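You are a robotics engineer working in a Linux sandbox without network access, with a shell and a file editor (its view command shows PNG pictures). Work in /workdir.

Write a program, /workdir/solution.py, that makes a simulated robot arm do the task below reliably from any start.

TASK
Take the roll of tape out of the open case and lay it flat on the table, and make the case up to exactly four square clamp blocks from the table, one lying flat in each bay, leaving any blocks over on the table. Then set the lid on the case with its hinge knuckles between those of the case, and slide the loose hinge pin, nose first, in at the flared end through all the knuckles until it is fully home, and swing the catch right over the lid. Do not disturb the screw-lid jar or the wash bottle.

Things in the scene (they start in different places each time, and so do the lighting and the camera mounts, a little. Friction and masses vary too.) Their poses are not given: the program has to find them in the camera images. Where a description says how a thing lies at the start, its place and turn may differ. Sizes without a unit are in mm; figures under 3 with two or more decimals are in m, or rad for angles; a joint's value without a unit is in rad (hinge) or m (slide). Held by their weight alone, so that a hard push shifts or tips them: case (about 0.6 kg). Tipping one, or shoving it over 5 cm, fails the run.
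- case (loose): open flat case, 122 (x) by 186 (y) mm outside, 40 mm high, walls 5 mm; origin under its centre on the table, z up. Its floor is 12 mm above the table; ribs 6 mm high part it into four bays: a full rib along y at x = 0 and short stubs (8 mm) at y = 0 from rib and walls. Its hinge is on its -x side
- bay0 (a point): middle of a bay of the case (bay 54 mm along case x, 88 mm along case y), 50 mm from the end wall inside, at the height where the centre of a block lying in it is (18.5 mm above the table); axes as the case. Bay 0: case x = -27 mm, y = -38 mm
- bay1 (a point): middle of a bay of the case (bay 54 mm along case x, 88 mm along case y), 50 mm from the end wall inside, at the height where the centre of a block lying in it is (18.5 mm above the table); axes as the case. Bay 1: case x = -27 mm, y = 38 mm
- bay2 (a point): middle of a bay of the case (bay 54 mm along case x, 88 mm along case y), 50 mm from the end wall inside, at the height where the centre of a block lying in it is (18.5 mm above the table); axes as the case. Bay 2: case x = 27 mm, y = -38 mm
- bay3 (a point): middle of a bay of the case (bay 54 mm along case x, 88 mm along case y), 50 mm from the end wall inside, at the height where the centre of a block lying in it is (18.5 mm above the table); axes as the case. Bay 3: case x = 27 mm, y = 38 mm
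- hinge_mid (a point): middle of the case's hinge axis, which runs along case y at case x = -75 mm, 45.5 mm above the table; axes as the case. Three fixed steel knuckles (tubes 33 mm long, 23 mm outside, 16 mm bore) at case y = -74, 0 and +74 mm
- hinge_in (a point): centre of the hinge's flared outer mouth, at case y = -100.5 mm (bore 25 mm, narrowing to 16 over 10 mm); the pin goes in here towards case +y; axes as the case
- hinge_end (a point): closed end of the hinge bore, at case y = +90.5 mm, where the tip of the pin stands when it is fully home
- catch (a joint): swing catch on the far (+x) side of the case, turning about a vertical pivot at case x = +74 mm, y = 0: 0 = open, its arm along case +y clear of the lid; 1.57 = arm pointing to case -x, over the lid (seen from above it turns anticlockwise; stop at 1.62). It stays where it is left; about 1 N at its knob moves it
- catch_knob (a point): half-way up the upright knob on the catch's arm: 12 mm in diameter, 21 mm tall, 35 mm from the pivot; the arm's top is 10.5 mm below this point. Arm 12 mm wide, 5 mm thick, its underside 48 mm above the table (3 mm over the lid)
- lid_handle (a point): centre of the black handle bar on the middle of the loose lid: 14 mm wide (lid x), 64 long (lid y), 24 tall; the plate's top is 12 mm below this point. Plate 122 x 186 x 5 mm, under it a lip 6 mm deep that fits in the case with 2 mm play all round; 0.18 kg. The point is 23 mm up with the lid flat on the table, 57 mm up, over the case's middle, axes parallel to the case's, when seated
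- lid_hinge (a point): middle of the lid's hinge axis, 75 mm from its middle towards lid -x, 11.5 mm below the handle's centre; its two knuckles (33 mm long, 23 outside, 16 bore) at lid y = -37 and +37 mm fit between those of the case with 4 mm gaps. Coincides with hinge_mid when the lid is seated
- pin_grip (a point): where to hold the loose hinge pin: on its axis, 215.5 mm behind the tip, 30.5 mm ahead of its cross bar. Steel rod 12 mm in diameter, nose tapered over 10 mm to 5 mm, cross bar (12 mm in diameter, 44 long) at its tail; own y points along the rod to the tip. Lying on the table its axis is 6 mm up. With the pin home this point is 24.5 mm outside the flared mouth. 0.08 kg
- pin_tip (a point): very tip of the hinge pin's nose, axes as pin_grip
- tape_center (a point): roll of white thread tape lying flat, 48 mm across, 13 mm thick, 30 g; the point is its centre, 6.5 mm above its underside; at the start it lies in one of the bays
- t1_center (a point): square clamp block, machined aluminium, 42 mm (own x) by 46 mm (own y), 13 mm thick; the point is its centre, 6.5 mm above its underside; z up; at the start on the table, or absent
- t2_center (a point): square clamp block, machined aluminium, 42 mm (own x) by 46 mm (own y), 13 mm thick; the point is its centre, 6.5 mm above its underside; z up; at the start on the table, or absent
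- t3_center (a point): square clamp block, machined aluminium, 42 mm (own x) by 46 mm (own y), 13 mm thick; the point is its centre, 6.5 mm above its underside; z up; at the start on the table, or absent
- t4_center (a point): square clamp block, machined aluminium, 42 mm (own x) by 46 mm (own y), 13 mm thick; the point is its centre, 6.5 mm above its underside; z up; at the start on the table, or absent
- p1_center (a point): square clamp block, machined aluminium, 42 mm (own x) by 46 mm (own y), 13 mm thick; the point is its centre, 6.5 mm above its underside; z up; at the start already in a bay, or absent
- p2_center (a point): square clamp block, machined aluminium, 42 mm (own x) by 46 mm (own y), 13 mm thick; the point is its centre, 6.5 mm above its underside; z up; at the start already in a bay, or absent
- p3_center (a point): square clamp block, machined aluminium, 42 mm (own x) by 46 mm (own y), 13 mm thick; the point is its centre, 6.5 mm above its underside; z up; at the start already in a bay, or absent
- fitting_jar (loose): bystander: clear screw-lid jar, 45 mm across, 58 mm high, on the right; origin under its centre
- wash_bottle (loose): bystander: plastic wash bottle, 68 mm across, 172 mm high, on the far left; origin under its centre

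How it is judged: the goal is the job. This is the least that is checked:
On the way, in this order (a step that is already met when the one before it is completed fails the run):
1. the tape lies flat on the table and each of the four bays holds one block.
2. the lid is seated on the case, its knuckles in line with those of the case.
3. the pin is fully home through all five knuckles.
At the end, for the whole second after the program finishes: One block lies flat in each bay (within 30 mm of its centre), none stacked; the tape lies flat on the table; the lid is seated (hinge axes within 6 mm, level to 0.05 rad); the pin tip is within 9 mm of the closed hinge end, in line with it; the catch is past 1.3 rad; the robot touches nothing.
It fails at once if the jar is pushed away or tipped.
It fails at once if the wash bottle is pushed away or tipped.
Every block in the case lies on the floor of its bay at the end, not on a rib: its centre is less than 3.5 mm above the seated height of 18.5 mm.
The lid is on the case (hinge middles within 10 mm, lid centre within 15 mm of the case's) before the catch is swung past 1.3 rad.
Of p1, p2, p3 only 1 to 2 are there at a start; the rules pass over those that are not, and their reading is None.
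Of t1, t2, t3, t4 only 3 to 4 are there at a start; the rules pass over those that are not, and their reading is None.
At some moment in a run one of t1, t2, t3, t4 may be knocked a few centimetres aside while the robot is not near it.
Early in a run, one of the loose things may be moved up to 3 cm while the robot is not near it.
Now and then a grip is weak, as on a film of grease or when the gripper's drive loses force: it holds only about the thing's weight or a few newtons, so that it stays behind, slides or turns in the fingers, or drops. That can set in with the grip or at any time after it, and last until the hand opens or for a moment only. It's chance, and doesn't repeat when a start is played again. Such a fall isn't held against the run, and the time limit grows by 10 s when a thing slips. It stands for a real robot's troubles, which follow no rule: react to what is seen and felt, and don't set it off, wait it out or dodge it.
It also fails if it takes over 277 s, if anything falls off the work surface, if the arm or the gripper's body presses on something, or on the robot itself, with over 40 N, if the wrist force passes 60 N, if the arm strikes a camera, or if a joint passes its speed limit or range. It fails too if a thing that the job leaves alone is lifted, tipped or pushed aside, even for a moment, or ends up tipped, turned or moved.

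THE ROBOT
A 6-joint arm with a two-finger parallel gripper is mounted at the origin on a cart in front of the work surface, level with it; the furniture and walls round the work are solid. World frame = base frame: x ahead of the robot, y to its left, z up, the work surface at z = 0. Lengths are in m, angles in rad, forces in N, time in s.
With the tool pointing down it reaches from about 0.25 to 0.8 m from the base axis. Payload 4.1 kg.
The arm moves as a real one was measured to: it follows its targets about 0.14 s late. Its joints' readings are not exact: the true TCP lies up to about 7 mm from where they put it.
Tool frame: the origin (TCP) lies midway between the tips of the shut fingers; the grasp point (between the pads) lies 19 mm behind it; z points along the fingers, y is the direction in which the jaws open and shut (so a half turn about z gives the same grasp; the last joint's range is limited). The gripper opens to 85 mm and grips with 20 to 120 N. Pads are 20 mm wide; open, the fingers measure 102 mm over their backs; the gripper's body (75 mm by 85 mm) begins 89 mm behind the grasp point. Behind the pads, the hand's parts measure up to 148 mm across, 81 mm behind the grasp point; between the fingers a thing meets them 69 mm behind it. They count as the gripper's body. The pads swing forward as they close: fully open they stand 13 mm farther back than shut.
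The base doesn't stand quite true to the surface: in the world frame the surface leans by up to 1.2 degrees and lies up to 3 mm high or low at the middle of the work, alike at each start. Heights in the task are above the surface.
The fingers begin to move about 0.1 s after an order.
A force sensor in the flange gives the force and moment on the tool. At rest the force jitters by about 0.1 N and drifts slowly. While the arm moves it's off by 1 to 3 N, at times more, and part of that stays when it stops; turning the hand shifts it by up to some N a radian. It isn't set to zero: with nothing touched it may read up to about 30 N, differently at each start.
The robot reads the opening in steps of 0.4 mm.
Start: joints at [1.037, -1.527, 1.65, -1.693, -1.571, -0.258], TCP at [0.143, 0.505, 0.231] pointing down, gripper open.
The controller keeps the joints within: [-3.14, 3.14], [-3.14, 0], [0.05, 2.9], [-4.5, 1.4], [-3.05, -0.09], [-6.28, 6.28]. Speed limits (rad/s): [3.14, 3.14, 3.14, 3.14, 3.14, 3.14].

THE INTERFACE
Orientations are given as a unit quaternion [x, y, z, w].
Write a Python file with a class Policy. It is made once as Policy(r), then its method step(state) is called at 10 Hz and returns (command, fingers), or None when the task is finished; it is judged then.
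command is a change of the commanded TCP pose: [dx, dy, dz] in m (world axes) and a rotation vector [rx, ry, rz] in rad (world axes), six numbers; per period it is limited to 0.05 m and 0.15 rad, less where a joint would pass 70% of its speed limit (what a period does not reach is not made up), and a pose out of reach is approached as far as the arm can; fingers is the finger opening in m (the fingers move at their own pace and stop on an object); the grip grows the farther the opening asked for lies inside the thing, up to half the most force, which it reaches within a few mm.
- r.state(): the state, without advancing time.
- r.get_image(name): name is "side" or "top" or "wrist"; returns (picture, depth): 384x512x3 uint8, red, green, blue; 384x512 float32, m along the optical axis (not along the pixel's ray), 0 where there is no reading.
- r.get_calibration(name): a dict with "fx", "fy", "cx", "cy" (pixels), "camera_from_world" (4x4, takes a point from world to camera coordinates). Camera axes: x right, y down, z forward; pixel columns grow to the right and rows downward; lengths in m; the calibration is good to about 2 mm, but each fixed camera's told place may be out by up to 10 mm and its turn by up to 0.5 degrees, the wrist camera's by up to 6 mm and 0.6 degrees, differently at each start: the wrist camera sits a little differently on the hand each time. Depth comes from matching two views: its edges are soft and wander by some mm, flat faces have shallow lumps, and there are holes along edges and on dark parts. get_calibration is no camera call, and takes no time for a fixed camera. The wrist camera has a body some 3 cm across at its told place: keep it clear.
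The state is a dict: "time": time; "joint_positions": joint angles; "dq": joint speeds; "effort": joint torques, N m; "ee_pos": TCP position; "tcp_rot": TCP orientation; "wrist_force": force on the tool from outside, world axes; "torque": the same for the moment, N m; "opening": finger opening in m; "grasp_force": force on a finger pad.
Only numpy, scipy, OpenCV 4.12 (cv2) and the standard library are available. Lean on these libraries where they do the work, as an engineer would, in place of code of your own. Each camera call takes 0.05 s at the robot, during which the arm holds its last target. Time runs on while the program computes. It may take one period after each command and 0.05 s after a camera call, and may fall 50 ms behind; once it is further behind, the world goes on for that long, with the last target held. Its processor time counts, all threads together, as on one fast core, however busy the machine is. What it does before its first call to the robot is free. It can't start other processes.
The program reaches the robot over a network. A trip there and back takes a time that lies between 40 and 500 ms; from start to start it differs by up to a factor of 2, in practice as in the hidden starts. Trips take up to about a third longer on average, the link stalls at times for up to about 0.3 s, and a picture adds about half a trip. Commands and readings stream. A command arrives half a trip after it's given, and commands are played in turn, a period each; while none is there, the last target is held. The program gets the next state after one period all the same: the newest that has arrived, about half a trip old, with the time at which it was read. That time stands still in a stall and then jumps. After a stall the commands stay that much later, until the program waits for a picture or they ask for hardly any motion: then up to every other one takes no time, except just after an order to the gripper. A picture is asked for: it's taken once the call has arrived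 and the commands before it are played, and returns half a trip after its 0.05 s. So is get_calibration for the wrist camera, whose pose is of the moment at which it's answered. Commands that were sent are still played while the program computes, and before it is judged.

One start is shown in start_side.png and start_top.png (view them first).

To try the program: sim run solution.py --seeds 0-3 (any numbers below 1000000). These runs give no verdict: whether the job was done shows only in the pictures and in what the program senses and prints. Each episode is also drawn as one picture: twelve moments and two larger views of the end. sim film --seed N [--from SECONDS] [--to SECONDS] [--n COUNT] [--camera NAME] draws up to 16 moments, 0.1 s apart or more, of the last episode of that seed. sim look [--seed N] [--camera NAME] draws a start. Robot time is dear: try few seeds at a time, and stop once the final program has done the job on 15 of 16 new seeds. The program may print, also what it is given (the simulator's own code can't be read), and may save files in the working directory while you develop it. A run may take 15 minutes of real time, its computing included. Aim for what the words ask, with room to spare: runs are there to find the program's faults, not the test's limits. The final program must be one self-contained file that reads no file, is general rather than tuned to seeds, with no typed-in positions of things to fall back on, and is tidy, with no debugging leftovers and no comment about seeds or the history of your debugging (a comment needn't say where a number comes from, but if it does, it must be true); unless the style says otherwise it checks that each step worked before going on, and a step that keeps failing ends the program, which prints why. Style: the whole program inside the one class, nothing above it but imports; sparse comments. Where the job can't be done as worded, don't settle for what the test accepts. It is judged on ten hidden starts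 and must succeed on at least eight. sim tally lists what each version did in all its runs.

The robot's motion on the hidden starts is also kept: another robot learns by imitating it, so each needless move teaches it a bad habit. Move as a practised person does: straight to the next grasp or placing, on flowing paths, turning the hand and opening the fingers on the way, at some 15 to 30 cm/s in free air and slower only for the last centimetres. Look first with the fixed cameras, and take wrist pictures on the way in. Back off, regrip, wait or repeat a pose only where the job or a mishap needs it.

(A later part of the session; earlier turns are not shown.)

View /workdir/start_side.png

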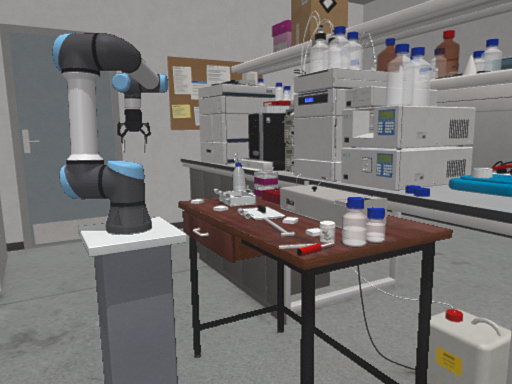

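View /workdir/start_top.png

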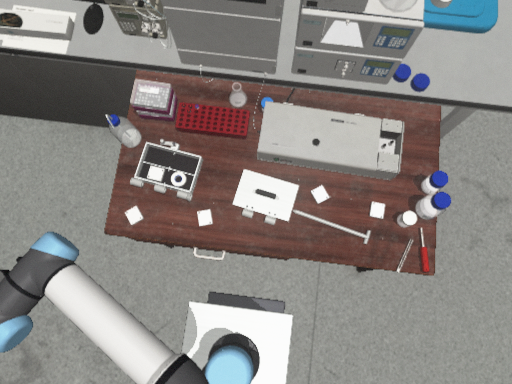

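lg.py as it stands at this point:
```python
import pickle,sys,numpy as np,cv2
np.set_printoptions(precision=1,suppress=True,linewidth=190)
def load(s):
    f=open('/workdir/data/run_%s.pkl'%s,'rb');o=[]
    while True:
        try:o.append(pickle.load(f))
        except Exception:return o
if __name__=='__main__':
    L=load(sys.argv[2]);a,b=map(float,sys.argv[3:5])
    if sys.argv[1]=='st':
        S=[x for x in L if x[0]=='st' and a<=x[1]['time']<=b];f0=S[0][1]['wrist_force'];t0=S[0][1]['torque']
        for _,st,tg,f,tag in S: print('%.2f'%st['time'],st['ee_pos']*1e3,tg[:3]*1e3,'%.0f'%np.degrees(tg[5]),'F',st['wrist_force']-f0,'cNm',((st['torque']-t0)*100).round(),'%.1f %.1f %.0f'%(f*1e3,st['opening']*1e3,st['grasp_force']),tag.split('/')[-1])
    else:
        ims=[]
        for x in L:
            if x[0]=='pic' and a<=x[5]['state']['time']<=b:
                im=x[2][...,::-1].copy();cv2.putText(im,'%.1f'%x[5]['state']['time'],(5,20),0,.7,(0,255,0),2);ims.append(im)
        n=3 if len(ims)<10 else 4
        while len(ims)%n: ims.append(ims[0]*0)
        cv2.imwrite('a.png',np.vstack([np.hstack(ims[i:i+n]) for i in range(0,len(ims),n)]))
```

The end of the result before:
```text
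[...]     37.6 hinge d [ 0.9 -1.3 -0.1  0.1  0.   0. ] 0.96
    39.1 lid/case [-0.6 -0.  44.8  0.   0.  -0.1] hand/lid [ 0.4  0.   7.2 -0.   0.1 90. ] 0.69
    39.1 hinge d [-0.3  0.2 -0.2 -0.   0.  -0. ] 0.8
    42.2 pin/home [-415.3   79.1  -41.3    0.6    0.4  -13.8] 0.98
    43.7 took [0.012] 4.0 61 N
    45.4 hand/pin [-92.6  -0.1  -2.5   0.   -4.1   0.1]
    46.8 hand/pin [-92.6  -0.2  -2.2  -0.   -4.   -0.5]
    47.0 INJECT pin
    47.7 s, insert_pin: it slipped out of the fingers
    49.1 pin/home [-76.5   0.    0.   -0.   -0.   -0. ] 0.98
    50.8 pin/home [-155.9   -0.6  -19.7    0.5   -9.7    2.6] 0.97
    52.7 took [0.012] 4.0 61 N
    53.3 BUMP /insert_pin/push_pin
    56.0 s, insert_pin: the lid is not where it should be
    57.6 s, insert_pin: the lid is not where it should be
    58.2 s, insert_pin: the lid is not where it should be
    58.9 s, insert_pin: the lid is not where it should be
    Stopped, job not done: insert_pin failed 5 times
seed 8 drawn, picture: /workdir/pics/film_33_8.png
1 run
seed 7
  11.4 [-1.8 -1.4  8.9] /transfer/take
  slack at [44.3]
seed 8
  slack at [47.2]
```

```bash
cd /workdir; python3 lg.py st 8 43.4 45.2 | cut -c1-150;python3 lg.py st 8 52.2 54 | cut -c1-150; python3 lg.py st 7 4.2 5.3| cut -c1-150; python3 lg.py pic 8 45 59; cp a.png b.png; python3 lg.py pic 8 7 15
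```

View /workdir/b.png

View /workdir/a.png

```text
43.47 [ 422.4 -349.2    4.9] [ 422.4 -349.2    4.9] 83 F [0. 0. 0.] cNm [0. 0. 0.] 4.0 10.6 13 take
43.57 [ 422.6 -349.3    5.2] [ 422.4 -349.2    4.9] 83 F [-0.9 -0.2 -1.1] cNm [ 1. 12.  1.] 4.0 5.9 61 take
43.67 [ 422.6 -349.3    5.2] [ 422.4 -349.2    6.3] 83 F [-0.9 -0.1 -0.9] cNm [ 0. 12.  2.] 4.0 5.9 61 follow
43.76 [ 422.6 -349.3    5.2] [ 422.4 -349.2   12. ] 83 F [-0.8  0.1 -1.1] cNm [ 2. 12.  1.] 4.0 5.9 61 follow
43.87 [ 422.4 -349.1    5.4] [ 422.9 -347.7   22.6] 83 F [-0.4 -1.4 -6.5] cNm [-32.  -3.   1.] 4.0 5.9 61 follow
43.97 [ 422.3 -349.     8. ] [ 425.1 -341.4   34.1] 83 F [-1.2 -1.2 -7.2] cNm [-37.  -0.   1.] 4.0 5.9 61 follow
44.07 [ 422.5 -348.5   14.6] [ 430.  -327.3   41.7] 84 F [-0.5 -0.  -6.8] cNm [-39.  -1.   2.] 4.0 5.9 61 follow
44.17 [ 423.6 -345.7   24.5] [ 437.3 -306.2   44.6] 85 F [-0.9 -0.9 -6.2] cNm [-44.   3.   1.] 4.0 5.9 61 follow
44.27 [ 426.5 -337.6   34.3] [ 445.8 -281.5   45.1] 87 F [-0.7 -2.2 -6.8] cNm [-47.   4.   2.] 4.0 5.9 61 follow
44.37 [ 431.9 -322.5   40.9] [ 454.6 -256.2   45.1] 89 F [-0.3 -1.1 -6.6] cNm [-45.   1.   2.] 4.0 5.9 61 follow
44.47 [ 439.3 -301.7   43.9] [ 463.3 -230.8   45.1] 90 F [-1.2 -3.1 -7.7] cNm [-42.  -0.   3.] 4.0 5.9 61 follow
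44.57 [ 447.6 -277.7   44.8] [ 472.1 -205.5   45.2] 92 F [ 1.5 -1.8 -8. ] cNm [-38.  -3.   3.] 4.0 5.9 61 follow
44.67 [ 456.3 -252.7   45. ] [ 480.8 -180.2   45.9] 93 F [ 1.6  0.3 -5.5] cNm [-40.  -4.   3.] 4.0 5.9 61 follow
44.77 [ 465.  -227.4   45.1] [ 488.8 -157.    46.9] 95 F [ 0.7 -1.5 -4.4] cNm [-37.  -4.   4.] 4.0 5.9 61 follow
44.87 [ 473.7 -202.1   45.4] [ 494.6 -140.2   47.9] 96 F [ 0.4 -2.  -5.4] cNm [-37.  -6.   4.] 4.0 5.9 61 follow
44.97 [ 482.2 -177.6   46.1] [ 497.5 -131.8   48.4] 96 F [ 0.3 -1.2 -7.4] cNm [-34.  -7.   4.] 4.0 5.9 61 follow
45.07 [ 489.4 -156.3   47. ] [ 498.3 -129.7   48.5] 96 F [ 1.2 -0.3 -6.9] cNm [-28. -10.   6.] 4.0 5.9 61 follow
45.17 [ 494.4 -141.3   47.8] [ 498.3 -129.7   48.5] 96 F [ 2.2 -0.6 -6.5] cNm [-26. -10.   6.] 4.0 5.9 61 look
52.22 [498.2 -80.6  16.5] [498.2 -80.2  13.6] 99 F [0. 0. 0.] cNm [0. 0. 0.] 4.0 30.1 0 take
52.32 [498.2 -80.3  14.5] [498.2 -80.2  13.6] 99 F [-0.2  0.3  0.9] cNm [ 0. -1. -1.] 4.0 30.1 0 take
52.42 [498.2 -80.2  13.8] [498.2 -80.2  13.6] 99 F [-0.3  0.8  0.7] cNm [-1. -0. -3.] 4.0 25.4 0 take
52.52 [498.2 -80.2  13.7] [498.2 -80.2  13.6] 99 F [-1.3  0.5  5.5] cNm [14. 26.  5.] 4.0 10.6 13 take
52.62 [498.4 -80.2  13.9] [498.2 -80.2  13.6] 99 F [-1.8  0.7  7.1] cNm [37. 35.  5.] 4.0 5.9 61 take
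52.72 [498.4 -80.2  13.9] [498.2 -80.2  14.1] 99 F [-1.4  0.8  7.3] cNm [36. 38.  4.] 4.0 5.9 61 push_pin
52.82 [498.4 -80.2  13.9] [497.9 -80.5  16.1] 99 F [-1.5  1.   7.3] cNm [39. 37.  5.] 4.0 5.9 61 push_pin
52.92 [498.4 -80.3  14. ] [497.3 -81.   20. ] 99 F [0.2 0.3 2.2] cNm [-1. -9. -1.] 4.0 5.9 60 push_pin
53.02 [498.  -80.4  14.7] [496.5 -81.7  25.3] 98 F [0.3 0.6 0.9] cNm [-6.  1.  1.] 4.0 5.9 60 push_pin
53.12 [497.6 -80.7  17. ] [495.7 -82.5  31.1] 98 F [-0.1  0.3  0.3] cNm [-1.  1.  2.] 4.0 5.9 60 push_pin
53.22 [497.1 -81.2  21. ] [497.2 -81.3  19.5] 99 F [-0.5  0.  -0.5] cNm [0. 2. 4.] 4.0 5.9 60 push_pin
53.32 [496.3 -81.9  26.1] [497.1 -80.6  19.7] 99 F [-1.4  1.4  0.4] cNm [ 8. 17.  9.] 4.0 5.9 60 push_pin
53.42 [496.6 -81.6  25.8] [496.7 -77.4  20.3] 99 F [-0.1  0.9  2.3] cNm [13.  7.  5.] 4.0 5.9 60 push_pin
53.52 [496.9 -81.2  21.3] [495.7 -71.   21.6] 98 F [-0.8  0.6  0.9] cNm [-1.  0. -0.] 4.0 5.9 60 push_pin
53.62 [496.8 -79.6  20.2] [494.5 -62.3  23.4] 98 F [-1.   0.6  1. ] cNm [1. 4. 2.] 4.0 5.9 60 push_pin
53.72 [496.3 -75.7  20.7] [493.1 -52.8  25.3] 98 F [-0.5 -0.4  1.5] cNm [-0. 12.  8.] 4.0 5.9 60 push_pin
53.82 [495.4 -69.2  22. ] [491.8 -43.3  27.3] 98 F [-0.6 -1.3  1.2] cNm [ 4. 17. 11.] 4.0 5.9 60 push_pin
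53.92 [494.3 -60.7  23.7] [490.4 -33.8  29.2] 98 F [-1.2 -2.2  2.7] cNm [-1. 22. 15.] 4.0 5.9 60 push_pin
4.23 [548.7 283.7  28.9] [548.9 283.8  25.5] -5 F [0. 0. 0.] cNm [0. 0. 0.] 46.6 63.0 0 take
4.33 [548.8 283.7  26.6] [548.9 283.8  25.5] -5 F [-0.   0.3  0.1] cNm [-0. -1.  1.] 46.6 63.0 0 take
4.43 [548.8 283.8  25.8] [548.9 283.8  25.5] -5 F [0.4 0.4 0.4] cNm [ 2. -3. -0.] 46.6 61.8 0 take
4.53 [548.9 283.8  25.6] [548.9 283.8  25.5] -5 F [0.4 0.  0.5] cNm [-9. -6. -0.] 46.6 47.7 0 take
4.63 [548.9 283.8  25.7] [548.9 283.8  27. ] -5 F [-0.5  0.5  2.3] cNm [ 0. 16.  2.] 46.6 46.5 5 follow
4.73 [548.9 283.8  25.7] [548.9 283.8  33. ] -5 F [-0.5  0.8  2.4] cNm [-0. 16. -0.] 46.6 46.5 5 follow
4.83 [548.8 283.8  25.8] [548.9 283.8  44.9] -5 F [0.  0.7 0.2] cNm [ 1. -1.  1.] 46.6 46.5 5 follow
4.93 [548.7 283.7  27.8] [548.  284.2  61.1] -5 F [-0.5 -0.5 -0.7] cNm [-1. -2.  1.] 46.6 46.5 5 follow
5.03 [548.7 283.7  33. ] [543.2 286.6  76.9] -5 F [ 0.2  0.7 -0.5] cNm [0. 1. 1.] 46.6 46.5 5 follow
5.13 [548.6 283.8  44.7] [531.2 292.5  88. ] -5 F [-0.4 -0.5 -1.3] cNm [ 1. -1.  2.] 46.6 46.5 5 follow
5.22 [547.5 284.5  58.2] [511.9 302.   93.3] -5 F [ 0.6 -0.1 -0.3] cNm [-2. -5.  0.] 46.6 46.5 5 follow
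```

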